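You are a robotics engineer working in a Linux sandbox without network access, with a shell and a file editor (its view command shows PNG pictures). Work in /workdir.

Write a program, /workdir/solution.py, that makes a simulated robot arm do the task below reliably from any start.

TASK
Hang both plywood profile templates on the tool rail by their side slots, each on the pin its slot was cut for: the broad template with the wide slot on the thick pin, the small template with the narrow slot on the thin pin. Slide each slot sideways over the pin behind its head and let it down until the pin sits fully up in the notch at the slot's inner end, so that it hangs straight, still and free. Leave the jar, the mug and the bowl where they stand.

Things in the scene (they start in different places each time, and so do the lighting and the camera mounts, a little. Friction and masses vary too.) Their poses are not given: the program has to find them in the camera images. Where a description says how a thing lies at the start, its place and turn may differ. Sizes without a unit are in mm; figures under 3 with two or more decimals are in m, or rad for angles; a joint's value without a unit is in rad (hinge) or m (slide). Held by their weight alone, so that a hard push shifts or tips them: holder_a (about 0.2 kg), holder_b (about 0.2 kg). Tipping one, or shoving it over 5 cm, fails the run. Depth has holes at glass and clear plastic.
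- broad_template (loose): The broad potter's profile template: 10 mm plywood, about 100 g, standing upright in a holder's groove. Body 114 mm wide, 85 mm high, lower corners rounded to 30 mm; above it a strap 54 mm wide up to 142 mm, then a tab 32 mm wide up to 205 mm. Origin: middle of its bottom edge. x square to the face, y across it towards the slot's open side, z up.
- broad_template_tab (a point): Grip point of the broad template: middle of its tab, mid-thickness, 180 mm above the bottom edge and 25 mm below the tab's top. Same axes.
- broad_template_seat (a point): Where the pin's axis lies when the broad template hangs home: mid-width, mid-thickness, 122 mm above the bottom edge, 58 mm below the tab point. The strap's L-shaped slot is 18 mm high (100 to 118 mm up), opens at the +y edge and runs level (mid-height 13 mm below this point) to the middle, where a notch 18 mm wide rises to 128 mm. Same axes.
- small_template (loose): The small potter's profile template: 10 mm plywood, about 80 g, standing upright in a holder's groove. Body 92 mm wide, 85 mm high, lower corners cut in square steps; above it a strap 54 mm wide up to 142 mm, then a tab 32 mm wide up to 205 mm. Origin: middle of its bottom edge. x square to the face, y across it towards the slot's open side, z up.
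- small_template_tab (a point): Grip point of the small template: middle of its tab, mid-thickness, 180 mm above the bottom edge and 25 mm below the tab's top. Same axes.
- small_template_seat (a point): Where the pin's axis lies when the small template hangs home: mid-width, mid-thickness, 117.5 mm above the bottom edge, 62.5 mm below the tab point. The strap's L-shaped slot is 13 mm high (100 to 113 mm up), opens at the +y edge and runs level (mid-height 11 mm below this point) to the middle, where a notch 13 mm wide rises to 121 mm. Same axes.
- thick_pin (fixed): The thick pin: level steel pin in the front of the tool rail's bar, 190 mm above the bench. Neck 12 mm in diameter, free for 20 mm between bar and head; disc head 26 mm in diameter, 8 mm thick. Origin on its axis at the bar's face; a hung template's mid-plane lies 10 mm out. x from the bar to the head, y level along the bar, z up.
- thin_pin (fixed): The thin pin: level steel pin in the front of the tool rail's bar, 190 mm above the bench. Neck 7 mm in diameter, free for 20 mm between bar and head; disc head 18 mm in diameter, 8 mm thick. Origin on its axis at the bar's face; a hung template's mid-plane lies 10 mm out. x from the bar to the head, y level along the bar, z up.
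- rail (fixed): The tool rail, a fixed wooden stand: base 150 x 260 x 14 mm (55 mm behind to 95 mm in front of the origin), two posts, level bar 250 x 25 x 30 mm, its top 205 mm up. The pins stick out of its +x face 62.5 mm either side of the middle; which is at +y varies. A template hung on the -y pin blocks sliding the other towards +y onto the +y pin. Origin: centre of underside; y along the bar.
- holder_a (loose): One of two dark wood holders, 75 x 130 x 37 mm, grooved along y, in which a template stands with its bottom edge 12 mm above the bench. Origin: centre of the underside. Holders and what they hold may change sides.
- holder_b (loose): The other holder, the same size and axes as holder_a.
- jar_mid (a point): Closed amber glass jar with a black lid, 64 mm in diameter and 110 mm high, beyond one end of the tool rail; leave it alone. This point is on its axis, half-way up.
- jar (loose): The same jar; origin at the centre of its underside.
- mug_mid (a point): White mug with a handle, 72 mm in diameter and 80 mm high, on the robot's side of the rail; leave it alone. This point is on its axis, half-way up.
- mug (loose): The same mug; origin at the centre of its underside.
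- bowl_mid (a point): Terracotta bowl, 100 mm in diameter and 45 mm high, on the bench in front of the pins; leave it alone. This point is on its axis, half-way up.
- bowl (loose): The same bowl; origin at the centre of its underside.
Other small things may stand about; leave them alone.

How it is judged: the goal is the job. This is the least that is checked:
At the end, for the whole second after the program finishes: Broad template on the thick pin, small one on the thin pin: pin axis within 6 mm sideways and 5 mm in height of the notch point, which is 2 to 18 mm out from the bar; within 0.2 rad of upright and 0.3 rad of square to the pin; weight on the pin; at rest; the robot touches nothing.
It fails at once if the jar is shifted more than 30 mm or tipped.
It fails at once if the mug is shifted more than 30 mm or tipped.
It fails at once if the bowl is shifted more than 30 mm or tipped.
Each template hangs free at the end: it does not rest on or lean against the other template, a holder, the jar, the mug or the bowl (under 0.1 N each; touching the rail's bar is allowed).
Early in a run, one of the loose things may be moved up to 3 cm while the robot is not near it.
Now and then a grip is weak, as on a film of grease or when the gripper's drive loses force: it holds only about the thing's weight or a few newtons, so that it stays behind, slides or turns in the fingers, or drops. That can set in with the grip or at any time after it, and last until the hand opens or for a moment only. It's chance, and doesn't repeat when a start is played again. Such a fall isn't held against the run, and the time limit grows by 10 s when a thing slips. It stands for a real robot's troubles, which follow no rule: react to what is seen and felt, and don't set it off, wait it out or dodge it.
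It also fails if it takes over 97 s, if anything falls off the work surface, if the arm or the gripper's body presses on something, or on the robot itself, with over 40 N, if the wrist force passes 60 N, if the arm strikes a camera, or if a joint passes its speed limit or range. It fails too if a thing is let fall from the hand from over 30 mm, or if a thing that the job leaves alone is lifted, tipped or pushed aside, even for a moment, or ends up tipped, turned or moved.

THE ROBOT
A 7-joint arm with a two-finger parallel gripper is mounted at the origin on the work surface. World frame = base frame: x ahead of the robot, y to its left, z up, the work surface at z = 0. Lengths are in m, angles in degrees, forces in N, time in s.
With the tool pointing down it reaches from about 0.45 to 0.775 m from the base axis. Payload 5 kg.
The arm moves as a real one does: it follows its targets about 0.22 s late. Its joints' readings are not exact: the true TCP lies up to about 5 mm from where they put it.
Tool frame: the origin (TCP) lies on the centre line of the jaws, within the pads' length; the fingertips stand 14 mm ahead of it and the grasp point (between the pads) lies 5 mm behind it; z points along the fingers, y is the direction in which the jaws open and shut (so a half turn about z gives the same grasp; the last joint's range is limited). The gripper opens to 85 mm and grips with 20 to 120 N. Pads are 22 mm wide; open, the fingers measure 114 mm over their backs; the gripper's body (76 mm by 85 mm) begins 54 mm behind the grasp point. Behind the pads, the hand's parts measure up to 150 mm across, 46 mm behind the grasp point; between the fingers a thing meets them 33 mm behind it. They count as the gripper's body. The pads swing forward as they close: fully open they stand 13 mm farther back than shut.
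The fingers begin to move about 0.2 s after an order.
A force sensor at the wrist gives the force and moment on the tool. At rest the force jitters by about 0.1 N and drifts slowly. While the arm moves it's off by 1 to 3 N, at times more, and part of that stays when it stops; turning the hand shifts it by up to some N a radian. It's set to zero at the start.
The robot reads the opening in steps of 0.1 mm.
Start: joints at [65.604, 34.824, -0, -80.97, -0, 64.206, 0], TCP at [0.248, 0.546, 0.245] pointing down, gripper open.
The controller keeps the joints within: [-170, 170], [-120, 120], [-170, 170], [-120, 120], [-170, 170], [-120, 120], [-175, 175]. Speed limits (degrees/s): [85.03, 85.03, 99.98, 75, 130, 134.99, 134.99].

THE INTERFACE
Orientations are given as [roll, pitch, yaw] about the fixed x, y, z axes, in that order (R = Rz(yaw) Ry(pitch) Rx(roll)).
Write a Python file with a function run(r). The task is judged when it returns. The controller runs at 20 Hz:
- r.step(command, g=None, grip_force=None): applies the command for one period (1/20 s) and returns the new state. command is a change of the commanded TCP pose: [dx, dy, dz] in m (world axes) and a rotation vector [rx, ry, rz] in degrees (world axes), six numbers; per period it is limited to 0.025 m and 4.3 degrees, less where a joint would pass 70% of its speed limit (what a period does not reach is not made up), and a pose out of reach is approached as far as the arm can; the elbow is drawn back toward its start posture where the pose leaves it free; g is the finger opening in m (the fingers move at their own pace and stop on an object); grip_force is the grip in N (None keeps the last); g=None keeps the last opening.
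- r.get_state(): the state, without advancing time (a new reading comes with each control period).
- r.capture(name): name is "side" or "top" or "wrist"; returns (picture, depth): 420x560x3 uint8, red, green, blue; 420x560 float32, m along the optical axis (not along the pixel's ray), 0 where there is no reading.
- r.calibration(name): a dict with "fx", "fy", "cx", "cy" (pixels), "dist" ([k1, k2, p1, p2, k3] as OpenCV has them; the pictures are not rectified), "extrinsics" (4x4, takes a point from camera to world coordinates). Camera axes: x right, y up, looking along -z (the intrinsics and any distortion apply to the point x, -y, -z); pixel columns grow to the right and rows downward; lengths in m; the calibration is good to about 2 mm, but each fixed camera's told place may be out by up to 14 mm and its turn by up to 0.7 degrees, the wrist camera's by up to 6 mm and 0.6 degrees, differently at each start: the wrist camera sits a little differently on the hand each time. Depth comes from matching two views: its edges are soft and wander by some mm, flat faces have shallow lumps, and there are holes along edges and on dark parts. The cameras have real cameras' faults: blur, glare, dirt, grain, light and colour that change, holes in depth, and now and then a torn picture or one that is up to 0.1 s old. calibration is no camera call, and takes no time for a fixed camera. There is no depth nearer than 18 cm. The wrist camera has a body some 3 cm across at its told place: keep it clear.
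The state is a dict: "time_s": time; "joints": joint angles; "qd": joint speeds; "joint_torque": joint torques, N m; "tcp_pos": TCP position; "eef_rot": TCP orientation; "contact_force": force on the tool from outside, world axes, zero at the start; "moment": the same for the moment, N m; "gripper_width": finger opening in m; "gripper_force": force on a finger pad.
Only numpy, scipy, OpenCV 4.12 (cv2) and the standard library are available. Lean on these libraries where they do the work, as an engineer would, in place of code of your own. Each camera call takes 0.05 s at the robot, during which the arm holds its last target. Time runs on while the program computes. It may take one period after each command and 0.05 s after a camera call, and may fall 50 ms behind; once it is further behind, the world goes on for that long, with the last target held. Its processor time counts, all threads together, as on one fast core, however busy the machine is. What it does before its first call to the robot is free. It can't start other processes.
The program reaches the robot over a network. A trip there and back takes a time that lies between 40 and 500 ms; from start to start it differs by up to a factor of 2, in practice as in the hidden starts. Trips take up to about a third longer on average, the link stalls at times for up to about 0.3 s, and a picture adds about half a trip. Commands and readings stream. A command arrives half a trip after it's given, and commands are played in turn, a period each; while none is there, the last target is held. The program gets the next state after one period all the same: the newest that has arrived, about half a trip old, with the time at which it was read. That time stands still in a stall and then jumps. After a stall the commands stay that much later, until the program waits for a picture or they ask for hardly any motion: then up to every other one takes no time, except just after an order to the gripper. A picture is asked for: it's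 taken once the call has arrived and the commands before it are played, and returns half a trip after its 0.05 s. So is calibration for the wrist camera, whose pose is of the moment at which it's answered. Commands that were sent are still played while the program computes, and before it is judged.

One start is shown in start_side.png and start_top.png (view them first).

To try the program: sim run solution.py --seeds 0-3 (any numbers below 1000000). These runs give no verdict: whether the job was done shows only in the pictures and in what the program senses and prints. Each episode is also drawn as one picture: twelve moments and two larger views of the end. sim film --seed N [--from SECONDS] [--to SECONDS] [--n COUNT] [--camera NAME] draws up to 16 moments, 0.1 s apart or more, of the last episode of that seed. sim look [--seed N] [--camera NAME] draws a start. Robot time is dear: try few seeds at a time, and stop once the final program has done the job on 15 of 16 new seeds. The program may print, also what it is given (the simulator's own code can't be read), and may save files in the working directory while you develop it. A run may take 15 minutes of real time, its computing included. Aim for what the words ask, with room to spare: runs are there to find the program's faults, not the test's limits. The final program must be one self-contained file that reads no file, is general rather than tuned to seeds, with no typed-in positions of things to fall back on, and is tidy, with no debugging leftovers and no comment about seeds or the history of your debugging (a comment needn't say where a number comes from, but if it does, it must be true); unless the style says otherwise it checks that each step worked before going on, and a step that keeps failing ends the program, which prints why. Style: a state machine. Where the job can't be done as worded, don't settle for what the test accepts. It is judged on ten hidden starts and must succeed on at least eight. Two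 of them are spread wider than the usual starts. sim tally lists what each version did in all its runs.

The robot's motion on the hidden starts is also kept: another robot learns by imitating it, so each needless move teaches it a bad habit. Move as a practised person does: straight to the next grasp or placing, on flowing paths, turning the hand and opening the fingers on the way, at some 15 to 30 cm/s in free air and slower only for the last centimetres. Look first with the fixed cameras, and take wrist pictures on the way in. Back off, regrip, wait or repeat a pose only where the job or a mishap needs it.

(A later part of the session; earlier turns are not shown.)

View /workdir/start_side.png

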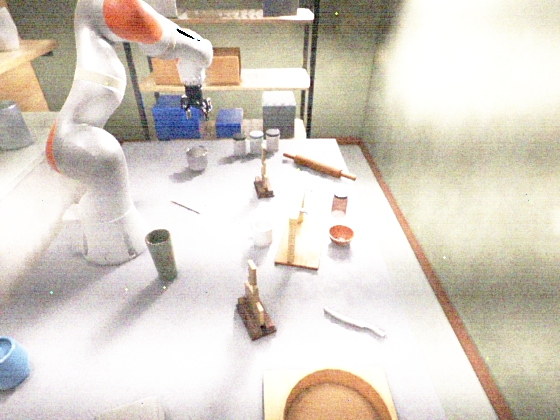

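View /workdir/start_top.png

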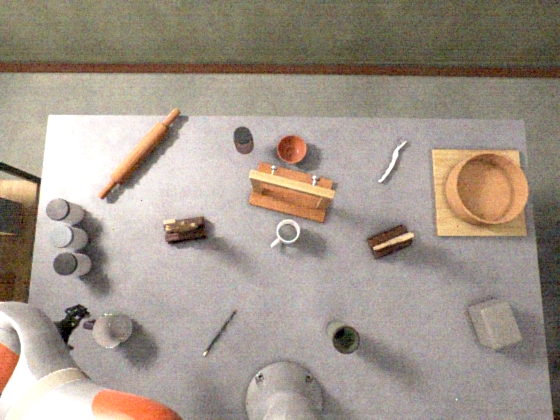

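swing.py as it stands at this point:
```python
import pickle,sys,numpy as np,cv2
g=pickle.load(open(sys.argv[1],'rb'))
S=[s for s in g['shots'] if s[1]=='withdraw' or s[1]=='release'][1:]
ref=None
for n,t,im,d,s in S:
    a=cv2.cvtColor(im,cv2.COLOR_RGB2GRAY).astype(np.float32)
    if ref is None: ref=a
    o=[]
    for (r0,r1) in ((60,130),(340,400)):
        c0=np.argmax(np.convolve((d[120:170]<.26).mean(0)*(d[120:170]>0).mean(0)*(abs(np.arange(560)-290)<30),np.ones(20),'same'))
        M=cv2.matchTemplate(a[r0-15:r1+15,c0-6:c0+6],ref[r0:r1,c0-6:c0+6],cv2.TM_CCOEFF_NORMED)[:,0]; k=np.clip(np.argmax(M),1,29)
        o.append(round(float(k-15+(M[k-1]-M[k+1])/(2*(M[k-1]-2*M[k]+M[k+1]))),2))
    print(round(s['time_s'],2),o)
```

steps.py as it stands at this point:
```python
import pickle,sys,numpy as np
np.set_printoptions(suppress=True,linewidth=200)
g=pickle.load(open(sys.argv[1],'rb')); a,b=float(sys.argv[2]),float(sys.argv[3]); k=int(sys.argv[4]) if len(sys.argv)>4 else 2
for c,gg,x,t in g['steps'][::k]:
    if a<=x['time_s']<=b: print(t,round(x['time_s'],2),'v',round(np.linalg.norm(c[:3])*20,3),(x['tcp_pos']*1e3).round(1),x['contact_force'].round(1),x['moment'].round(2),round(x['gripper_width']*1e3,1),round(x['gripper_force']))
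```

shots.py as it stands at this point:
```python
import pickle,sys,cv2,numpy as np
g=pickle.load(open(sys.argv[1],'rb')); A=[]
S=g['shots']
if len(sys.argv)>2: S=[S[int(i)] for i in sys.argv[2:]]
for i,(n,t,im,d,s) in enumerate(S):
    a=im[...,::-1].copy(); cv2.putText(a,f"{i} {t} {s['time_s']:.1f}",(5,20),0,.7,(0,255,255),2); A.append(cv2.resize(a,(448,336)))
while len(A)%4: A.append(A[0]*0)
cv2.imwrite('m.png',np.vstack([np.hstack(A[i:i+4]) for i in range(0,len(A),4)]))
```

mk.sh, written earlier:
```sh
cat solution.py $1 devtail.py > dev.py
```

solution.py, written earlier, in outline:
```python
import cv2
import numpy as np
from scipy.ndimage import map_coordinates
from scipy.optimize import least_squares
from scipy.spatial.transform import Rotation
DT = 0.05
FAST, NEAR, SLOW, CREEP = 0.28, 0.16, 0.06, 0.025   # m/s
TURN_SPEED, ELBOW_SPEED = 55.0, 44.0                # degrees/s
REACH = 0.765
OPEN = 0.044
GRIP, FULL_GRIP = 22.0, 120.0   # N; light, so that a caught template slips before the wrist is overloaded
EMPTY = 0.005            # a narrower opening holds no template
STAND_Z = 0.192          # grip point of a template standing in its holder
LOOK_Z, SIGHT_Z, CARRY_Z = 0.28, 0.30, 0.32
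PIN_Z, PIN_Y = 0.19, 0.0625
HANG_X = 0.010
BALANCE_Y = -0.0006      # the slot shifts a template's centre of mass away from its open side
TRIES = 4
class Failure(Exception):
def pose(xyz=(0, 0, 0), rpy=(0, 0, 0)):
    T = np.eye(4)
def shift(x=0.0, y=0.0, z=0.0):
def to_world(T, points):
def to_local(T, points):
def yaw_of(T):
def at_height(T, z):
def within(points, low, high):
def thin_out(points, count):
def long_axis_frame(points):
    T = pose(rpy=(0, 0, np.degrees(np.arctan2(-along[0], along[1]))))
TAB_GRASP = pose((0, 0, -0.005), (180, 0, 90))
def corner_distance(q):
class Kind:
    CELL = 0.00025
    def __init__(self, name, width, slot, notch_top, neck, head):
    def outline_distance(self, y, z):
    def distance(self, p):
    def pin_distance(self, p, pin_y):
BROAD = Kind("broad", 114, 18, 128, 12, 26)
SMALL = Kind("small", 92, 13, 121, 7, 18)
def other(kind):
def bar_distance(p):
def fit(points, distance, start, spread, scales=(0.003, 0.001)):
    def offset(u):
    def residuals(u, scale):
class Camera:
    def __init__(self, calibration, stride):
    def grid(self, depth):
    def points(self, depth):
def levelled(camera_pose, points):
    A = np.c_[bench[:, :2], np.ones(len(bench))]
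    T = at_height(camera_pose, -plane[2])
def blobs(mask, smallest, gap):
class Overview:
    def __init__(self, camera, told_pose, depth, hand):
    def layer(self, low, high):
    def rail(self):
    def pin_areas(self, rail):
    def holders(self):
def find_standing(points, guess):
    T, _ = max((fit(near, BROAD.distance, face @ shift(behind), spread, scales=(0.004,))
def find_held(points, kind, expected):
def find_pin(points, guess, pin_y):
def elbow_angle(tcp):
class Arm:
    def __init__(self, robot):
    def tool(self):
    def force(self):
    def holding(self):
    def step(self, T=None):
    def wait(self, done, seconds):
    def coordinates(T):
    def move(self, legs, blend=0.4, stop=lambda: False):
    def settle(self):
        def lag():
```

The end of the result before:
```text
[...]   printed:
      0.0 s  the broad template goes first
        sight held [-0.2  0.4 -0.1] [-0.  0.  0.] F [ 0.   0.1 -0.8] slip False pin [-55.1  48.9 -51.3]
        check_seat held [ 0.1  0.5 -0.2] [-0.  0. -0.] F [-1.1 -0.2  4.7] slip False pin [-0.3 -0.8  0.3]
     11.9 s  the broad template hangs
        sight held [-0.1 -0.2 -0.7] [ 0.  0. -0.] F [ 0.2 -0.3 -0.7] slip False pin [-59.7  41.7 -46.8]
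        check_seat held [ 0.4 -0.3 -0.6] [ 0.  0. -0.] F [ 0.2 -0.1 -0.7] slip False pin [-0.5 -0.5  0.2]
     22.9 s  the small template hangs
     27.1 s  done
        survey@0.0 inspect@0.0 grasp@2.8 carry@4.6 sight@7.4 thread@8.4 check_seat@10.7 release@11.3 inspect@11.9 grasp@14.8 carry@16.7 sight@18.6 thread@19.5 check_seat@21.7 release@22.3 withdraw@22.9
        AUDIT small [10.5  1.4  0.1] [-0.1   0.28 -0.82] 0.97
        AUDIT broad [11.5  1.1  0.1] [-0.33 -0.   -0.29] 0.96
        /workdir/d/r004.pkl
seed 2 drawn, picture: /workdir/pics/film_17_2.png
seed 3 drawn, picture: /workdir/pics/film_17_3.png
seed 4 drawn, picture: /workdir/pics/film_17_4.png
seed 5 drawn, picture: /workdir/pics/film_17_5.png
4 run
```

```bash
cd /workdir; for i in 3 4 5 6; do python3 swing.py d/r00$i.pkl | tr '\n' ' '; echo; done; sh mk.sh; sim run dev.py --seeds 10-19 | grep -v "drawn\|printed"
```

```text
21.98 [0.05, -0.0] 22.2 [-0.06, 0.79] 22.41 [0.05, 0.85] 22.65 [0.06, 0.87] 22.88 [0.06, 0.86] 23.09 [0.07, 0.84] 23.32 [0.06, 0.89] 23.52 [0.05, 0.89] 23.75 [0.05, 0.9] 23.98 [0.05, 0.9] 24.19 [0.06, 0.9] 24.42 [0.06, 0.91] 24.63 [0.06, 0.91] 
22.91 [-0.01, -0.01] 23.15 [-0.08, 0.26] 23.38 [-0.08, 0.25] 23.64 [-0.07, 0.26] 23.89 [-0.07, 0.24] 24.14 [-0.07, 0.24] 24.38 [-0.08, 0.25] 24.6 [-0.08, 0.25] 24.85 [-0.08, 0.25] 25.09 [-0.07, 0.25] 25.32 [-0.07, 0.26] 25.57 [-0.07, 0.26] 25.8 [-0.07, 0.28] 
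23.33 [0.01, -0.0] 23.64 [-0.14, 1.24] 23.95 [-0.12, 1.31] 24.24 [-0.11, 1.31] 24.55 [-0.11, 1.29] 24.85 [-0.12, 1.29] 25.27 [-0.12, 1.29] 25.57 [-0.14, 1.22] 25.86 [-0.12, 1.26] 26.18 [-0.13, 1.23] 26.48 [-0.12, 1.26] 26.77 [-0.12, 1.26] 27.07 [-0.11, 1.26] 
26.1 [-0.0, -0.01] 26.34 [1.38, -3.08] 26.57 [1.41, -2.38] 26.82 [1.15, -1.27] 27.06 [1.15, -1.26] 27.3 [1.15, -1.29] 27.54 [1.14, -1.11] 27.78 [1.14, -1.28] 28.01 [1.15, -1.3] 28.25 [1.16, -1.29] 28.49 [1.14, -1.3] 28.74 [1.13, -1.29] 28.98 [1.14, -1.28] 
seed 10: ran (32.89 s, 0.15 s of it while the program computed)
  peaks (forces smoothed over 0.04 s; joint_speed as a share of its limit): {'wrist_N': 8.17, 'joint_speed': 0.58}
      0.0 s  the small template goes first
        sight held [-4.2 -1.  -0. ] [-0.  0. -0.] F [-0.3 -0.1 -0.8] slip False pin [-58.9  44.9 -47.5]
        check_seat held [-4.5 -0.8  0.1] [0. 0. 0.] F [-0.5 -0.5  1.6] slip False pin [ 0.3 -0.7  0.2]
     14.2 s  the small template hangs
        sight held [-4.8  0.6 -0.2] [ 0.  0. -0.] F [ 0.  -0.2 -1. ] slip False pin [-59.3  45.1 -51.8]
        check_seat held [-4.9  0.6 -0.2] [-0.  0. -0.] F [-2.1 -0.5  7.4] slip False pin [ 0.  -0.5  0. ]
     26.8 s  the broad template hangs
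     28.2 s  done
        survey@0.0 inspect@0.0 grasp@5.4 carry@7.3 sight@9.4 thread@10.5 check_seat@12.8 release@13.5 inspect@14.2 grasp@16.8 carry@18.6 sight@21.9 thread@22.8 check_seat@25.2 release@25.9 withdraw@26.8
        AUDIT broad [11.9 -0.5  0. ] [0.5  0.02 0.38] 0.97
        AUDIT small [10.5  0.4 -0.3] [0.56 0.22 1.45] 0.97
        /workdir/d/r010.pkl
seed 11: ran (31.64 s, 0.23 s of it while the program computed)
  peaks (forces smoothed over 0.04 s; joint_speed as a share of its limit): {'wrist_N': 9.98, 'joint_speed': 0.51}
      0.0 s  the small template goes first
        sight held [ 0.  -0.4 -0.1] [ 0.  0. -0.] F [-0.1 -0.3 -1. ] slip False pin [-48.5  33.9 -47. ]
        check_seat held [-0.4 -0.1 -0. ] [ 0.  0. -0.] F [-1.5 -0.6  7.1] slip False pin [ 0.4 -0.9  0. ]
     13.0 s  the small template hangs
        sight held [-0.8  0.2 -0.5] [-0.  0. -0.] F [-0.4  0.2 -0.5] slip False pin [-59.   45.7 -51.7]
        check_seat held [-0.6  0.2 -0.4] [-0.  0. -0.] F [-2.4 -0.2  9.6] slip False pin [-0.2 -0.5  0. ]
     25.2 s  the broad template hangs
     26.6 s  done
        survey@0.0 inspect@0.0 grasp@4.0 carry@5.9 sight@8.1 thread@9.2 check_seat@11.3 release@12.1 inspect@13.0 grasp@16.5 carry@18.3 sight@20.2 thread@21.2 check_seat@23.6 release@24.4 withdraw@25.2
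        AUDIT broad [11.7 -0.1  0.3] [-0.31 -0.03 -0.13] 0.97
        AUDIT small [11.2  0.4  0.2] [ 0.19 -0.08 -0.81] 0.97
        /workdir/d/r009.pkl
seed 12: ran (28.66 s, 0.1 s of it while the program computed)
  peaks (forces smoothed over 0.04 s; joint_speed as a share of its limit): {'wrist_N': 8.46, 'joint_speed': 0.58}
      0.0 s  the small template goes first
        sight held [-1.   0.3 -0.4] [-0.  0.  0.] F [-0.2  0.1 -0.7] slip False pin [-49.3  42.6 -47.6]
        check_seat held [-0.6  0.4 -0.3] [0. 0. 0.] F [-2.4  0.2  7.5] slip False pin [-0.5 -0.6 -0.1]
     12.0 s  the small template hangs
        sight held [-1.   0.1 -0.4] [-0.  0. -0.] F [-0.3  0.2 -1. ] slip False pin [-59.5  45.8 -51.4]
        check_seat held [-0.9  0.1 -0.3] [-0.  0. -0.] F [-1.7  0.7  4.9] slip False pin [-0.1 -0.7 -0.1]
     22.9 s  the broad template hangs
     24.2 s  done
        survey@0.0 inspect@0.0 grasp@3.4 carry@5.2 sight@7.8 thread@8.6 check_seat@10.8 release@11.3 inspect@12.0 grasp@15.0 carry@16.7 sight@18.6 thread@19.3 check_seat@21.7 release@22.2 withdraw@22.9
        AUDIT broad [11.6 -0.1  0.2] [-0.1   0.03 -0.06] 0.98
        AUDIT small [11.7 -0.1 -0.1] [ 0.53  0.09 -2.76] 0.97
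        /workdir/d/r008.pkl
seed 13: ran (27.79 s)
  peaks (forces smoothed over 0.04 s; joint_speed as a share of its limit): {'wrist_N': 5.19, 'joint_speed': 0.6}
      0.0 s  the broad template goes first
        sight held [ 1.   0.2 -0.1] [0. 0. 0.] F [ 0.6 -0.  -0.7] slip False pin [-55.3  33.9 -51.5]
        check_seat held [1.  0.2 0.1] [-0.  0.  0.] F [-0.4  0.2  1.7] slip False pin [ 0.  -0.6  0. ]
     11.2 s  the broad template hangs
        sight held [ 1.1  0.3 -0.7] [ 0.  0. -0.] F [ 0.1 -0.1 -0.3] slip False pin [-60.3  41.7 -46.9]
        check_seat held [ 0.9  0.1 -0.6] [-0.  0. -0.] F [-0.1 -0.4  3.1] slip False pin [ 0.2 -0.4  0.1]
     21.8 s  the small template hangs
     23.3 s  done
        survey@0.0 inspect@0.0 grasp@2.5 carry@4.1 sight@6.8 thread@7.7 check_seat@10.1 release@10.6 inspect@11.2 grasp@14.0 carry@15.7 sight@17.5 thread@18.2 check_seat@20.5 release@21.0 withdraw@21.8
        AUDIT small [10.1  0.   0.1] [-0.57  0.13  0.37] 0.97
        AUDIT broad [10.8  0.1  0. ] [-0.   -0.07 -0.46] 0.97
        /workdir/d/r007.pkl
seed 14: ran (31.7 s, 0.17 s of it while the program computed)
  peaks (forces smoothed over 0.04 s; joint_speed as a share of its limit): {'wrist_N': 10.12, 'joint_speed': 0.58}
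      0.0 s  the broad template goes first
        sight held [ 1.   0.3 -0.1] [-0.  0.  0.] F [ 0.1  0.3 -1.1] slip False pin [-57.4  23.6 -51.2]
        check_seat held [ 1.1 -0.  -0.1] [-0.  0. -0.] F [-1.4 -0.2  5.6] slip False pin [-0.1 -0.3 -0. ]
     14.6 s  the broad template hangs
        sight held [ 1.1 -0.2 -0.1] [ 0.  0. -0.] F [-0.  -0.1 -1.1] slip False pin [-59.9  41.5 -47.5]
        check_seat held [ 1.3 -0.3 -0. ] [ 0.  0. -0.] F [-1.9  0.2  8.8] slip False pin [-0.3 -0.5 -0.2]
     25.8 s  the small template hangs
     27.1 s  done
        survey@0.0 inspect@0.0 grasp@5.0 carry@6.8 sight@10.3 thread@11.0 check_seat@13.4 release@14.0 inspect@14.6 grasp@17.1 carry@18.8 sight@21.7 thread@22.4 check_seat@24.7 release@25.2 withdraw@25.8
        AUDIT small [11.9  0.8 -0. ] [ 0.14 -0.03  0.91] 0.98
        AUDIT broad [11.3  1.2 -0. ] [ 0.08  0.08 -0.2 ] 0.98
        /workdir/d/r011.pkl
seed 15: ran (30.12 s)
  peaks (forces smoothed over 0.04 s; joint_speed as a share of its limit): {'wrist_N': 7.59, 'joint_speed': 0.55}
      0.0 s  the small template goes first
        sight held [-5.4 -0.1 -0. ] [0. 0. 0.] F [-0.4  0.1 -0.1] slip False pin [-63.   38.5 -47.4]
        check_seat held [-5.8 -0.   0.1] [-0.  0.  0.] F [-1.9 -0.3  7.2] slip False pin [ 0.3 -0.7 -0.1]
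     11.9 s  the small template hangs
        sight held [-6.1  0.7  0. ] [0. 0. 0.] F [ 0.1  0.2 -0.6] slip False pin [-58.7  44.8 -51.8]
        check_seat held [-6.1  0.8  0.2] [0. 0. 0.] F [-0.6 -0.   1.8] slip False pin [ 0.  -0.7  0.1]
     24.2 s  the broad template hangs
     25.5 s  done
        survey@0.0 inspect@0.0 grasp@2.4 carry@4.1 sight@7.0 thread@8.3 check_seat@10.5 release@11.1 inspect@11.9 grasp@15.5 carry@17.2 sight@19.6 thread@20.4 check_seat@22.9 release@23.5 withdraw@24.2
        LOWGRIP (17.5833, 13.82020577788353, 'carry') (23.2, 13.777742385864258, 'check_seat') 108
        AUDIT broad [11.1  0.7  0. ] [ 0.26  0.04 -0.57] 0.98
        AUDIT small [9.7 1.7 0.1] [-0.65  0.01 -0.55] 0.97
        /workdir/d/r012.pkl
seed 16: ran (32.37 s, 0.24 s of it while the program computed)
  peaks (forces smoothed over 0.04 s; joint_speed as a share of its limit): {'wrist_N': 9.23, 'joint_speed': 0.43}
      0.0 s  the small template goes first
        sight held [-2.2 -0.1  0.1] [-0.  0. -0.] F [ 0.1 -0.  -1.2] slip False pin [-48.1  37.1 -48. ]
        check_seat held [-2.2 -0.1  0.1] [-0.  0. -0.] F [-1.2 -0.   5.8] slip False pin [ 0.  -0.6  0.1]
     14.1 s  the small template hangs
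        sight held [-2.7  0.5 -0.2] [ 0.  0. -0.] F [-0.3  0.  -1.2] slip False pin [-60.3  44.9 -51.7]
        check_seat held [-2.6  0.5 -0.2] [ 0.  0. -0.] F [-2.   0.2  8. ] slip False pin [-0.2 -0.6  0.1]
     26.2 s  the broad template hangs
     27.6 s  done
        survey@0.0 inspect@0.0 grasp@5.4 carry@7.2 sight@9.6 thread@10.5 check_seat@12.7 release@13.3 inspect@14.1 grasp@16.8 carry@18.6 sight@21.5 thread@22.4 check_seat@24.8 release@25.5 withdraw@26.2
        AUDIT broad [10.8  0.5 -0.1] [-0.08  0.17 -1.33] 0.97
        AUDIT small [10.6  1.4 -0.2] [-0.63 -0.   -0.54] 0.98
        /workdir/d/r013.pkl
seed 17: ran (36.78 s, 0.25 s of it while the program computed)
  peaks (forces smoothed over 0.04 s; joint_speed as a share of its limit): {'wrist_N': 12.8, 'joint_speed': 0.48}
      0.0 s  the small template goes first
      5.7 s  this is the other template
        sight held [-2.   0.3 -0.1] [ 0.  0. -0.] F [ 0.1  0.3 -0.8] slip False pin [-47.5  34.4 -47.1]
        check_seat held [-1.9 -0.1 -0.1] [-0.  0. -0.] F [-2.9  0.7 12.2] slip False pin [-0.1 -0.3 -0.1]
     18.6 s  the small template hangs
        sight held [-1.8 -0.4 -0.1] [-0.  0.  0.] F [ 0.2 -0.  -0.7] slip False pin [-59.7  46.3 -51.8]
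        check_seat held [-2.1 -0.8 -0.1] [-0.  0.  0.] F [-1.5 -0.2  6.8] slip False pin [ 0.3 -0.2  0.1]
     30.7 s  the broad template hangs
     32.1 s  done
        survey@0.0 inspect@0.0 inspect@5.7 grasp@9.9 carry@11.6 sight@14.0 thread@15.0 check_seat@17.2 release@17.8 inspect@18.6 grasp@21.9 carry@23.8 sight@26.0 thread@26.9 check_seat@29.3 release@30.0 withdraw@30.7
        AUDIT broad [11.1  1.1  0.1] [-0.09 -0.32 -0.88] 0.97
        AUDIT small [11.6  1.   0. ] [ 0.65 -0.21 -2.4 ] 0.98
        /workdir/d/r014.pkl
seed 18: ran (34.85 s, 0.12 s of it while the program computed)
  peaks (forces smoothed over 0.04 s; joint_speed as a share of its limit): {'wrist_N': 15.54, 'joint_speed': 0.57}
      0.0 s  the broad template goes first
      3.2 s  this is the other template
        sight held [-0.4  0.2 -0.9] [-0.  0. -0.] F [-0.1 -0.5 -0.8] slip False pin [-56.1  41.1 -51.8]
        check_seat held [-0.1  0.2 -0.9] [-0.  0. -0.] F [-0.7 -0.4  1.8] slip False pin [-0.2 -0.6  0.2]
     16.1 s  the broad template hangs
        sight held [-0.2  0.9  0.2] [9.4 0.  0. ] F [ 0.  -0.  -0.6] slip True pin [-59.8  22.1 -53.2]
        check_seat held [-0.1  0.8  0.3] [9.4 0.  0. ] F [ 0.1 -0.  -0.4] slip True pin [ -0.1  42.1 -11.1]
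     27.1 s  sliding on after a look
        check_seat held [0.2 0.7 0.2] [9.4 0.  0. ] F [-2.7 -1.  14.6] slip True pin [-0.4 -0.4 -0.3]
     28.7 s  the small template hangs
     30.0 s  done
        survey@0.0 inspect@0.0 inspect@3.2 grasp@6.9 carry@8.6 sight@11.4 thread@12.3 check_seat@14.7 release@15.4 inspect@16.1 grasp@18.5 carry@20.4 sight@23.1 thread@24.0 check_seat@24.9 slide_on@25.7 check_seat@27.1 release@27.9 withdraw@28.7
        AUDIT small [12.4  2.  -0.4] [-0.43 -0.01 -0.95] 0.96
        AUDIT broad [11.3  0.9 -0.2] [ 0.43  0.14 -1.92] 0.98
        /workdir/d/r016.pkl
seed 19: ran (29.89 s, 0.19 s of it while the program computed)
  peaks (forces smoothed over 0.04 s; joint_speed as a share of its limit): {'wrist_N': 3.74, 'joint_speed': 0.53}
      0.0 s  the small template goes first
        sight held [-3.9  0.6 -0.1] [0. 0. 0.] F [ 0.   0.3 -1.6] slip False pin [-61.4  22.8 -47.3]
        check_seat held [-3.7  0.4 -0. ] [ 0.  0. -0.] F [-0.4  0.3  2.2] slip False pin [-0.2 -0.3  0.1]
     12.3 s  the small template hangs
        sight held [-4.1 -0.6 -0.7] [0. 0. 0.] F [ 0.1  0.1 -1.1] slip False pin [-58.6  46.8 -51.4]
        check_seat held [-4.6 -0.6 -0.7] [0. 0. 0.] F [-0.5  0.3  0.8] slip False pin [ 0.4 -0.6  0.2]
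     23.8 s  the broad template hangs
     25.1 s  done
        survey@0.0 inspect@0.0 grasp@3.1 carry@4.8 sight@7.7 thread@8.6 check_seat@10.9 release@11.6 inspect@12.3 grasp@15.3 carry@17.2 sight@19.2 thread@20.0 check_seat@22.4 release@23.1 withdraw@23.8
        AUDIT broad [11.7  0.5 -0. ] [-0.77  0.02 -0.27] 0.97
        AUDIT small [11.2  1.  -0.2] [ 0.5  -0.18 -0.91] 0.98
        /workdir/d/r015.pkl
10 run
```

```bash
cd /workdir; python3 steps.py d/r016.pkl 19.9 23.5 2; python3 steps.py d/r012.pkl 16.8 18.2 2; python3 steps.py d/r012.pkl 3.8 5 2; python3 shots.py d/r016.pkl
cat > t7.py <<'E'
from solution import *
import pickle,glob
rows=[]
def proj(X,T,c):
    q=to_local(T,X)*[1,-1,-1]; K=np.array([[c['fx'],0,c['cx']],[0,c['fy'],c['cy']],[0,0,1]])
    return cv2.projectPoints(q.reshape(-1,3),np.zeros(3),np.zeros(3),K,c['dist'])[0].reshape(X.shape[:-1]+(2,)).astype(np.float32)
for f in sorted(glob.glob('d/r*.pkl')):
    g=pickle.load(open(f,'rb')); c=g['cal']['top']; cam=Camera(c,1); truth=g['trace'][-1][5]; first=[t for t in g['trace'] if t[0]=='release'][0][4]
    for n,t,im,d,s in g['shots']:
        if t!='survey': continue
        v=Overview(cam,c['extrinsics'],d,s['tcp_pos']); H=sorted(v.holders(),key=lambda h:np.linalg.norm(h[0][:2,3]-truth['broad'][:2,3]))
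        print(f,first,v.pin_areas(v.rail()),[round(h[1]*1e3) for h in H],[(to_local(truth[k],h[0][:3,3])[:2]*1e3).round().tolist()+[round(yaw_of(h[0])-yaw_of(truth[k]))] for h,k in zip(H,('broad','small'))])
    row=[]
    for h,_ in H:
        sg=np.sign(to_local(h,v.pose[:3,3])[1])
        y,x=np.meshgrid(np.arange(-.11,.09,.001)*sg,np.arange(-.05,.05,.001)); uv=proj(to_world(h,np.dstack([x,y,x*0-.155])),v.pose,c)
        row.append(cv2.remap(im[...,::-1],uv[...,0],uv[...,1],cv2.INTER_CUBIC))
    rows.append(np.hstack(row+[row[0][:,:20]*0]))
while len(rows)%3: rows.append(rows[0]*0)
cv2.imwrite('m2.png',cv2.resize(np.vstack([np.hstack(rows[i:i+3]) for i in range(0,len(rows),3)]),None,fx=1.5,fy=1.5))
E
python3 t7.py
```

View /workdir/m.png

View /workdir/m2.png

```text
grasp 19.96 v 0.0 [602.1 356.  192.2] [ 0.4 -0.2 -0.2] [-0.   -0.    0.01] 44.0 0
grasp 20.07 v 0.0 [602.  355.9 188.7] [ 0.  -0.6 -0.2] [-0.01  0.    0.02] 44.0 0
grasp 20.17 v 0.0 [602.  355.9 187.5] [ 0.3 -0.6  0. ] [-0.01 -0.    0.02] 34.5 0
grasp 20.27 v 0.0 [602.  355.9 187. ] [ 0.3 -0.4 -0.1] [-0.   -0.01  0.02] 19.5 0
grasp 20.36 v 0.0 [602.  356.  186.8] [ 0.3 -0.6  2.1] [-0.01  0.03  0.02] 9.7 25
carry 20.45 v 0.03 [602.  356.  186.8] [-0.1 -0.6  3.2] [-0.06  0.13  0.03] 9.7 25
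carry 20.57 v 0.06 [602.  356.  186.8] [ 0.  -0.9  3.6] [-0.07  0.16  0.02] 9.7 25
carry 20.65 v 0.11 [602.  356.  186.8] [ 0.  -0.6  1.2] [-0.05  0.1   0.02] 9.7 25
carry 20.76 v 0.18 [601.9 355.9 187.8] [ 0.4 -0.4 -1.1] [ 0.   -0.    0.02] 9.7 25
carry 20.87 v 0.22 [601.9 355.9 191.2] [-0.  -0.4 -1.4] [ 0.   -0.02  0.02] 9.7 25
carry 20.96 v 0.26 [601.9 355.9 197.1] [-0.7 -0.4 -1.6] [-0. -0.  0.] 9.7 25
carry 21.07 v 0.23 [602.  355.9 209.5] [-0.6 -0.5 -2.6] [-0.   -0.01  0.02] 9.7 25
carry 21.16 v 0.196 [602.1 356.  224.6] [-0.1 -0.  -1.5] [-0.01 -0.    0.01] 9.7 25
carry 21.25 v 0.197 [602.4 356.1 243.5] [-0.7 -0.2 -0.7] [0.01 0.01 0.01] 9.7 25
carry 21.37 v 0.228 [604.5 355.  269.9] [-1.1 -0.8  0.1] [0.04 0.04 0.02] 9.7 25
carry 21.46 v 0.212 [609.6 351.9 288.4] [-1.3 -1.2  0.5] [0.04 0.06 0.01] 9.7 25
carry 21.57 v 0.181 [620.2 345.1 304.8] [-0.6 -0.8  1. ] [0.04 0.05 0.02] 9.7 25
carry 21.66 v 0.153 [633.2 336.7 312.9] [-0.8 -0.6  1.3] [0.02 0.03 0.02] 9.7 25
carry 21.77 v 0.138 [651.2 325.1 317.5] [ 1.3 -1.  -1.5] [-0.01 -0.01  0.02] 9.7 25
carry 21.87 v 0.151 [667.5 314.5 319.2] [ 0.5 -0.8 -0. ] [-0.01 -0.03  0.01] 9.7 25
carry 21.97 v 0.19 [681.9 304.3 319.7] [ 0.7  0.6 -1.5] [ 0.01 -0.05  0.01] 9.7 25
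carry 22.05 v 0.229 [691.4 295.4 319.6] [ 0.4  0.3 -0.7] [ 0.01 -0.05  0.  ] 9.7 25
carry 22.17 v 0.255 [700.3 281.1 318.8] [ 0.9 -0.2 -0.9] [ 0.03 -0.06 -0.  ] 9.7 25
carry 22.26 v 0.272 [704.1 267.2 317.8] [ 0.7  0.4 -0.7] [ 0.04 -0.04  0.02] 9.7 25
carry 22.37 v 0.28 [705.6 246.9 316.3] [ 0.9  2.4 -0.6] [ 0.1  -0.12  0.  ] 9.7 25
carry 22.45 v 0.28 [705.5 228.7 314.8] [0.5 1.3 0.1] [ 0.04 -0.02  0.  ] 9.7 25
carry 22.57 v 0.28 [704.3 200.4 312.5] [-0.7 -0.3 -0.5] [-0.04  0.13  0.01] 9.7 25
carry 22.66 v 0.28 [702.9 176.  310.3] [ 0.2  0.1 -0.2] [ 0.   -0.01  0.01] 9.7 25
carry 22.77 v 0.261 [701.  146.5 307.6] [ 0.6  0.5 -1.1] [-0.01  0.    0.01] 9.7 25
carry 22.86 v 0.191 [699.2 121.2 305.3] [-0.  -0.4 -0.1] [-0.03  0.01  0.01] 9.7 25
carry 22.97 v 0.121 [697.1  91.2 302.6] [ 0.1  0.3 -0.1] [-0.03  0.    0.01] 9.7 25
carry 23.07 v 0.051 [695.2  64.1 300.2] [ 1.2  0.1 -1.1] [-0.06  0.    0.01] 9.7 25
sight 23.16 v 0.0 [693.5  42.1 298.2] [-0.3 -0.9 -1. ] [-0.08 -0.01  0.01] 9.7 25
sight 23.27 v 0.0 [691.9  21.8 296.4] [-0.2 -1.8 -1.1] [-0.1  0.   0. ] 9.7 25
sight 23.37 v 0.0 [690.9   9.6 295.3] [-0.3 -1.7 -0.8] [-0.1   0.    0.01] 9.7 25
sight 23.46 v 0.0 [690.3   3.7 294.7] [-0.4 -1.2 -0.7] [-0.07  0.01  0.01] 9.7 25
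grasp 16.88 v 0.0 [ 491.1 -443.9  190.8] [ 0.3 -0.3 -0.1] [ 0.01  0.   -0.  ] 44.0 0
grasp 16.98 v 0.0 [ 491.1 -443.9  188.4] [ 0.2 -0.5  0.3] [ 0.01 -0.01 -0.01] 38.1 0
grasp 17.07 v 0.0 [ 491.2 -443.9  187.7] [ 0.2 -0.1  0.1] [ 0. -0. -0.] 24.4 0
grasp 17.18 v 0.0 [ 491.2 -443.9  187.3] [-0.4  0.3  7.7] [ 0.07  0.07 -0.01] 9.7 21
carry 17.27 v 0.03 [ 491.2 -443.9  187.3] [-0.4  0.4  4.3] [0.14 0.17 0.01] 9.7 25
carry 17.38 v 0.06 [ 491.2 -444.   187.3] [-0.2 -0.   2.8] [ 0.08  0.07 -0.01] 9.7 25
carry 17.48 v 0.11 [ 491.2 -443.9  187.4] [-0.2 -0.3 -1.1] [ 0.02 -0.   -0.01] 9.8 16
carry 17.58 v 0.18 [ 491.1 -443.9  189. ] [ 0.3 -0.3 -1.2] [-0.   -0.01 -0.  ] 9.8 14
carry 17.68 v 0.22 [ 491.1 -443.9  193. ] [-0.1  0.3 -1.2] [-0.01 -0.01 -0.  ] 9.8 14
carry 17.78 v 0.26 [ 491.1 -443.9  200.7] [ 0.  -0.2 -1.8] [-0.   -0.01 -0.  ] 9.8 14
carry 17.88 v 0.23 [ 491.2 -443.9  212.4] [-0.6  0.3 -1.6] [ 0.   -0.01 -0.  ] 9.8 14
carry 17.98 v 0.199 [ 491.4 -444.   231.5] [-0.3  0.4 -0.5] [-0.01 -0.01 -0.  ] 9.8 14
carry 18.07 v 0.214 [ 491.6 -443.8  251.5] [-0.7 -0.7 -1. ] [-0.04  0.   -0.  ] 9.8 14
carry 18.18 v 0.268 [ 492.7 -440.8  275.6] [-0.4 -1.8 -0.8] [-0.07  0.01  0.  ] 9.8 14
grasp 3.88 v 0.0 [475.6 454.1 188.6] [-0.3  0.1 -0.1] [ 0. -0.  0.] 44.0 0
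grasp 3.98 v 0.0 [475.6 454.1 187.7] [-0.4  0.2  0.2] [ 0.01 -0.01  0.  ] 30.7 0
grasp 4.08 v 0.0 [475.7 454.1 187.4] [-0.6  0.3  0. ] [ 0.   -0.01  0.  ] 15.7 0
carry 4.17 v 0.015 [475.7 454.1 187.3] [-0.3  0.7  3.2] [-0.01  0.09  0.  ] 9.7 23
carry 4.28 v 0.045 [475.7 454.2 187.3] [-0.9 -0.1  3.6] [-0.07  0.12  0.01] 9.7 23
carry 4.38 v 0.075 [475.7 454.1 187.3] [-0.7  0.1  1.8] [-0.05  0.1   0.  ] 9.7 23
carry 4.47 v 0.145 [475.6 454.1 187.9] [-0.6  0.2 -0.6] [-0.   -0.01  0.  ] 9.7 23
carry 4.56 v 0.2 [475.6 454.1 190.1] [-0.5  0.1 -1.4] [-0.   -0.02  0.  ] 9.7 23
carry 4.67 v 0.24 [475.6 454.1 196.3] [-0.4 -0.2 -1.2] [ 0.01 -0.01 -0.  ] 9.7 23
carry 4.77 v 0.258 [475.6 454.1 205.6] [ 0.   0.2 -1.8] [-0.   -0.01 -0.  ] 9.7 23
carry 4.88 v 0.209 [475.8 454.2 222.1] [ 0.8 -0.3 -0.9] [ 0.  0. -0.] 9.7 23
carry 4.96 v 0.201 [475.9 454.3 238.6] [ 0.5 -0.4 -1. ] [0.01 0.   0.  ] 9.7 23
d/r000.pkl small [63 72] [-1, 24] [[9.0, 12.0, 3], [6.0, 3.0, -7]]
d/r000.pkl small [44 62] [0, 24] [[9.0, 12.0, 2], [5.0, 4.0, -10]]
d/r001.pkl broad [74 55] [2, 38] [[-9.0, 5.0, -2], [-9.0, -5.0, 4]]
d/r001.pkl broad [76 50] [2, 38] [[-7.0, 4.0, -1], [-10.0, -2.0, 3]]
d/r002.pkl small [56 91] [13, 32] [[-9.0, -1.0, 3], [-11.0, 9.0, -4]]
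d/r003.pkl broad [95 56] [3, 5, 22] [[-3.0, 11.0, 7], [246.0, 253.0, -31]]
d/r003.pkl broad [97 51] [1, 24] [[2.0, 11.0, 3], [7.0, 8.0, 5]]
d/r004.pkl broad [75 45] [12, 38] [[-1.0, -5.0, 7], [-5.0, 11.0, 1]]
d/r005.pkl broad [79 52] [3, 22] [[-0.0, 12.0, 10], [2.0, 3.0, -11]]
d/r006.pkl small [56 91] [13, 32] [[-9.0, -1.0, 3], [-11.0, 9.0, -4]]
d/r007.pkl broad [89 59] [3, 23] [[-5.0, 14.0, 9], [-1.0, 14.0, 2]]
d/r008.pkl small [65 70] [9, 33] [[-11.0, 0.0, -1], [-9.0, -16.0, 4]]
d/r008.pkl small [73 74] [11, 27] [[-11.0, 3.0, -2], [-9.0, -13.0, 3]]
d/r008.pkl small [64 86] [10, 30] [[-14.0, 4.0, -6], [-6.0, -15.0, 4]]
Traceback (most recent call last):
  File "/workdir/t7.py", line 12, in <module>
    print(f,first,v.pin_areas(v.rail()),[round(h[1]*1e3) for h in H],[(to_local(truth[k],h[0][:3,3])[:2]*1e3).round().tolist()+[round(yaw_of(h[0])-yaw_of(truth[k]))] for h,k in zip(H,('broad','small'))])
                  ~~~~~~~~~~~^^^^^^^^^^
  File "/workdir/solution.py", line 239, in pin_areas
    p = to_local(rail, self.pose[:3, 3] + rays * (PIN_Z + 0.005 - self.pose[2, 3]) / rays[..., 2:])
  File "/workdir/solution.py", line 53, in to_local
    return (np.asarray(points) - T[:3, 3]) @ T[:3, :3]
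                                 ~^^^^^^^
TypeError: 'NoneType' object is not subscriptable
```

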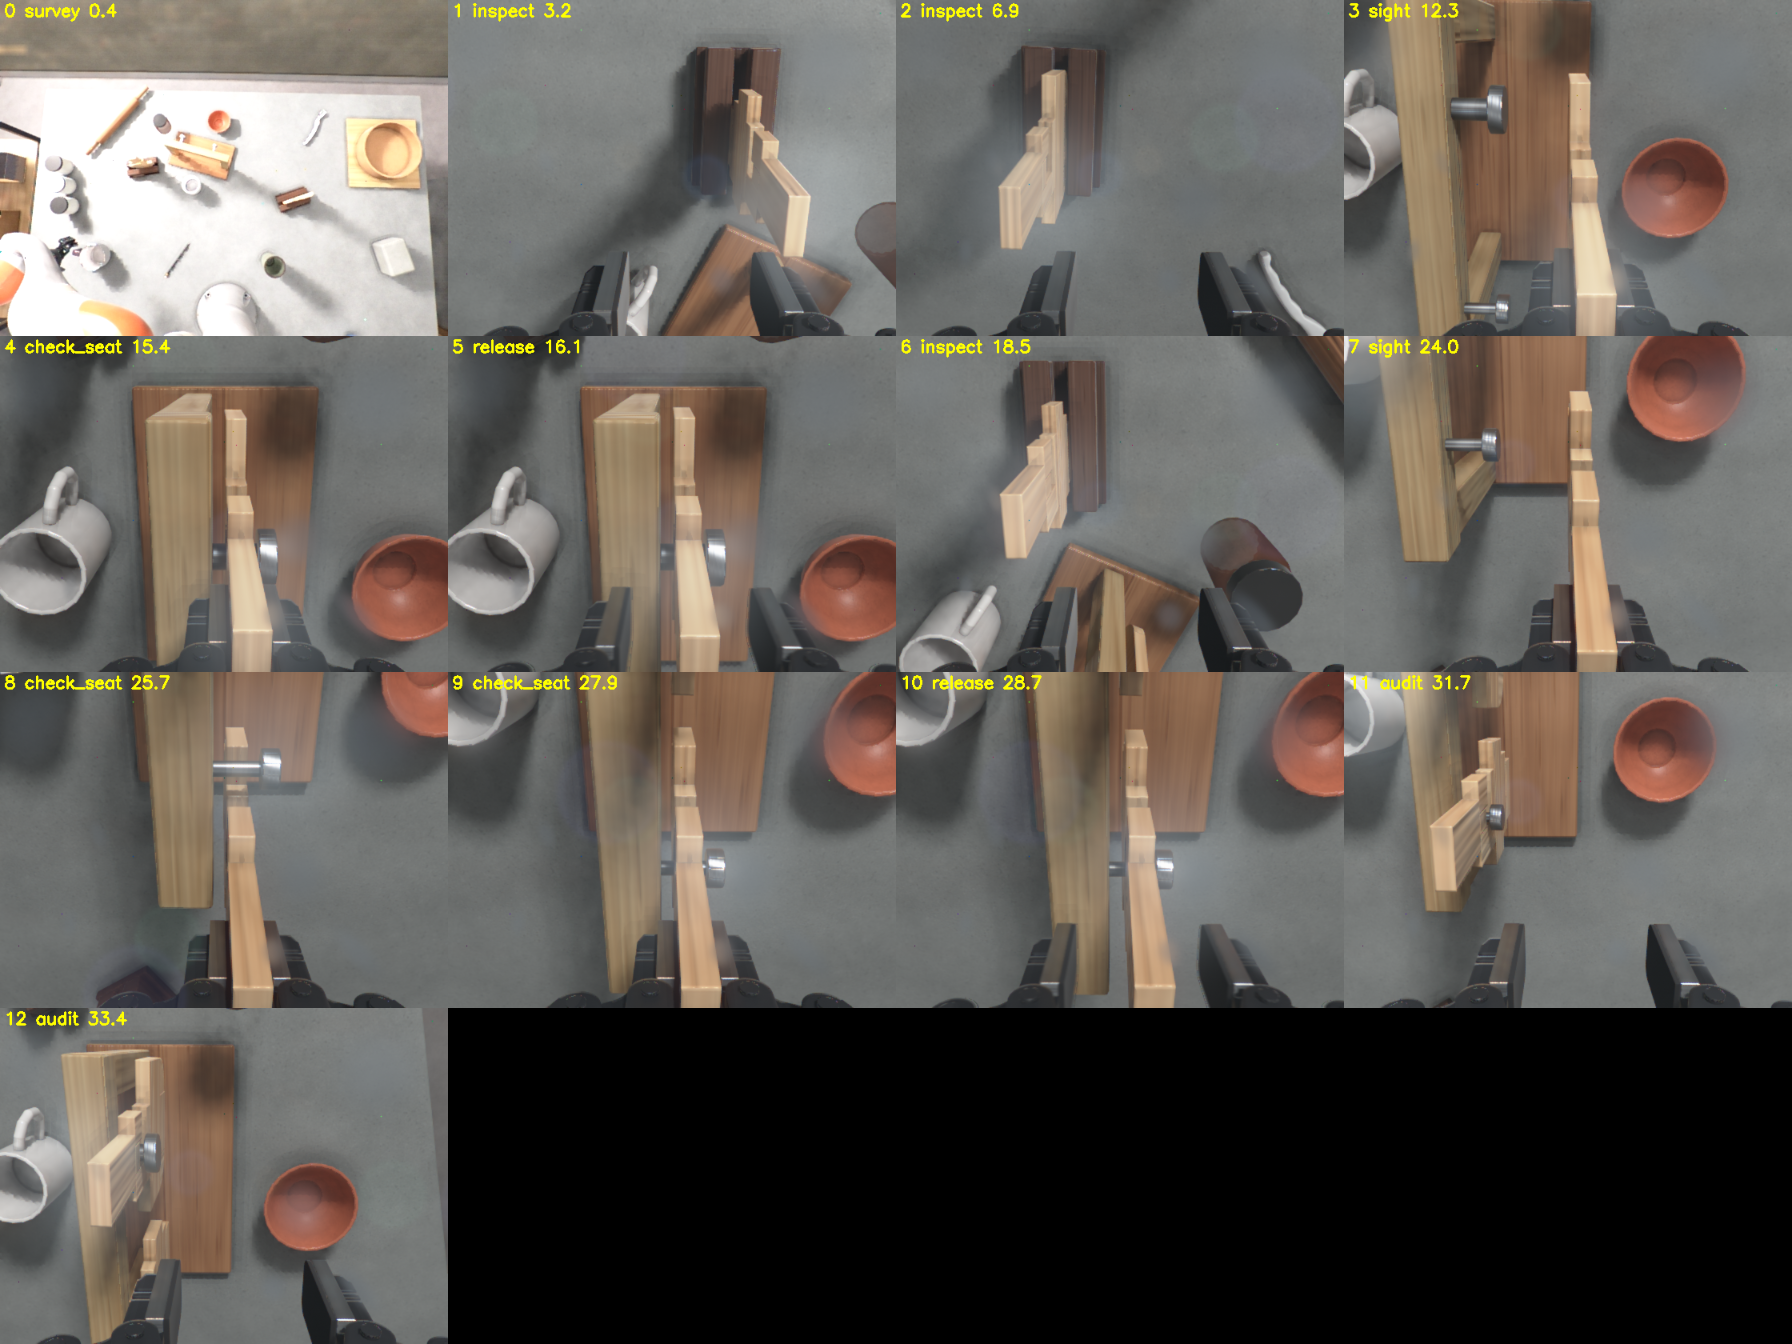

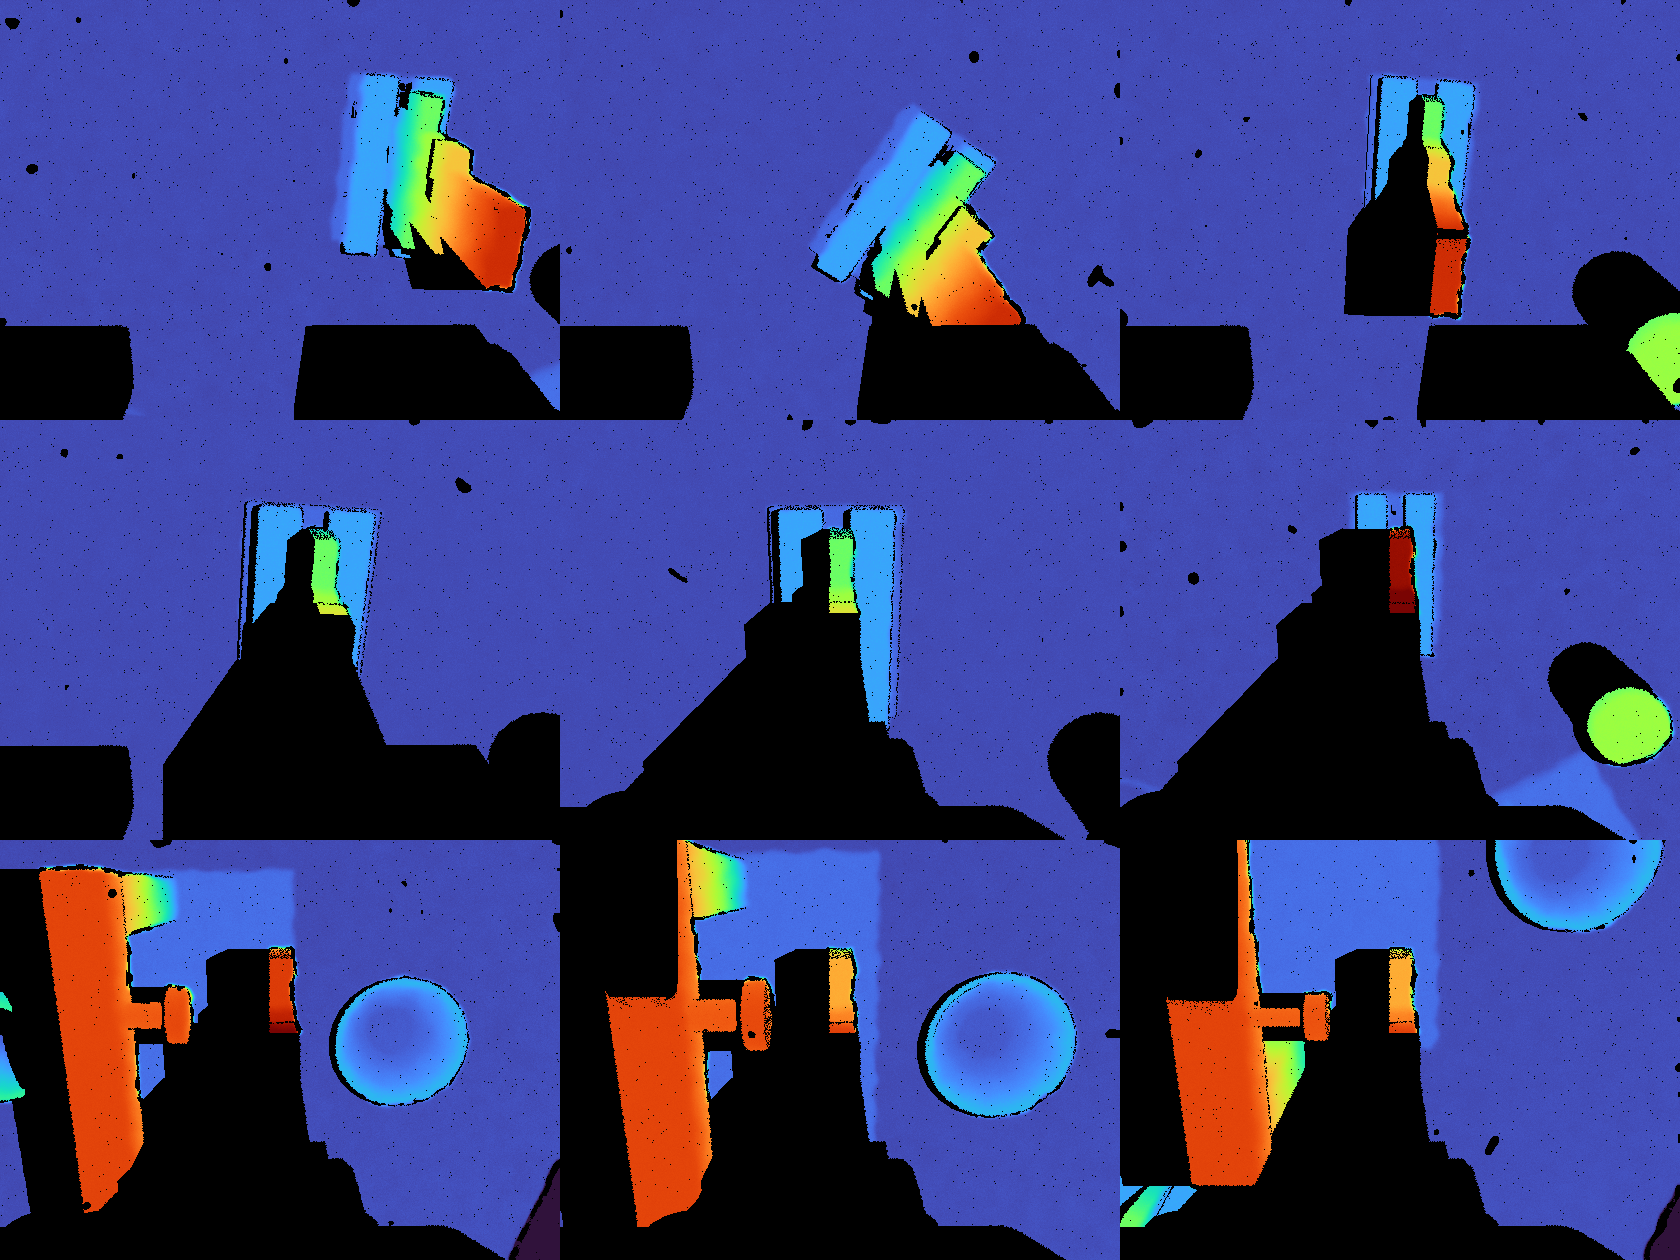

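```bash
cd /workdir; sim film --seed 18 --from 21.9 --to 22.8 --n 8 --camera wrist;  sim film --seed 18 --from 21.9 --to 22.8 --n 8 --camera side; python3 - <<'E'
from solution import *
import pickle
np.set_printoptions(suppress=True)
g=pickle.load(open('d/r016.pkl','rb')); rail=g['trace'][-1][2]; print(rail[:3,3],yaw_of(rail))
for c,gg,x,t in g['steps']:
    if 21.2<x['time_s']<22.8: print(x['time_s'],(to_local(rail,x['tcp_pos'])*1e3).round(),round(x['eef_rot'][2]-90-yaw_of(rail),1),x['contact_force'].round(1),x['moment'].round(2))
E
```

```text
picture: /workdir/pics/part_0_18.png
picture: /workdir/pics/part_1_18.png
[0.64859494 0.11763008 0.18904108] -14.676540746018423
21.2083 [-105.  219.   45.] 25.0 [-0.5 -0.6 -1.7] [ 0.   -0.    0.01]
21.25 [-105.  219.   54.] 24.9 [-0.7 -0.2 -0.7] [0.01 0.01 0.01]
21.3167 [-104.  219.   70.] 24.8 [-1.3  1.3  0.4] [0.02 0.04 0.01]
21.3667 [-103.  218.   81.] 24.5 [-1.1 -0.8  0.1] [0.04 0.04 0.02]
21.4083 [-101.  218.   90.] 24.1 [-1.3 -0.9  0.8] [0.04 0.05 0.01]
21.4583 [-97. 217.  99.] 23.3 [-1.3 -1.2  0.5] [0.04 0.06 0.01]
21.5167 [-91. 215. 109.] 22.1 [-1.2 -0.3  1.1] [0.03 0.06 0.01]
21.5667 [-85. 213. 116.] 20.8 [-0.6 -0.8  1. ] [0.04 0.05 0.02]
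21.6167 [-77. 210. 121.] 19.3 [-0.6  0.2  0.5] [0.03 0.04 0.02]
21.6583 [-70. 208. 124.] 17.8 [-0.8 -0.6  1.3] [0.02 0.03 0.02]
21.7167 [-60. 205. 127.] 15.6 [-0.7 -0.4  0.4] [-0.01  0.02  0.01]
21.7667 [-50. 201. 128.] 13.6 [ 1.3 -1.  -1.5] [-0.01 -0.01  0.02]
21.8167 [-41. 198. 129.] 11.7 [ 0.8 -0.7 -0.1] [-0.01 -0.02  0.01]
21.8667 [-32. 195. 130.] 9.8 [ 0.5 -0.8 -0. ] [-0.01 -0.03  0.01]
21.9167 [-23. 192. 130.] 8.1 [ 1.5 -0.  -0.5] [ 0.   -0.04  0.  ]
21.9667 [-15. 189. 131.] 6.5 [ 0.7  0.6 -1.5] [ 0.01 -0.05  0.01]
22.0167 [ -8. 185. 131.] 5.0 [ 1.2 -0.2 -0.7] [ 0.01 -0.05  0.01]
22.05 [ -4. 183. 131.] 4.2 [ 0.4  0.3 -0.7] [ 0.01 -0.05  0.  ]
22.1167 [  4. 177. 130.] 2.8 [ 0.2  0.2 -1. ] [ 0.03 -0.06  0.01]
22.1667 [  9. 171. 130.] 1.9 [ 0.9 -0.2 -0.9] [ 0.03 -0.06 -0.  ]
22.2167 [ 13. 165. 129.] 1.3 [ 0.5 -0.2 -0.2] [ 0.05 -0.04  0.01]
22.2583 [ 16. 159. 129.] 0.9 [ 0.7  0.4 -0.7] [ 0.04 -0.04  0.02]
22.3083 [ 19. 150. 128.] 0.5 [ 0.6  0.7 -1.4] [ 0.04 -0.03  0.01]
22.3667 [ 22. 140. 127.] 0.3 [ 0.9  2.4 -0.6] [ 0.1  -0.12  0.  ]
22.4083 [ 25. 131. 127.] 0.2 [0.2 1.6 0.2] [ 0.04 -0.02  0.01]
22.45 [ 27. 122. 126.] 0.1 [0.5 1.3 0.1] [ 0.04 -0.02  0.  ]
22.5083 [ 30. 109. 125.] 0.0 [0.8 4.8 1.9] [ 1.21 -0.21 -0.03]
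22.5667 [ 33.  94. 123.] -0.0 [-0.7 -0.3 -0.5] [-0.04  0.13  0.01]
22.6083 [ 35.  83. 122.] -0.1 [-0.   0.4 -0.8] [-0.01 -0.    0.01]
22.6583 [ 38.  70. 121.] -0.1 [ 0.2  0.1 -0.2] [ 0.   -0.01  0.01]
22.7167 [ 41.  55. 120.] -0.1 [ 0.2  0.5 -0.7] [-0.01 -0.01 -0.  ]
22.7667 [ 43.  41. 119.] -0.1 [ 0.6  0.5 -1.1] [-0.01  0.    0.01]
```

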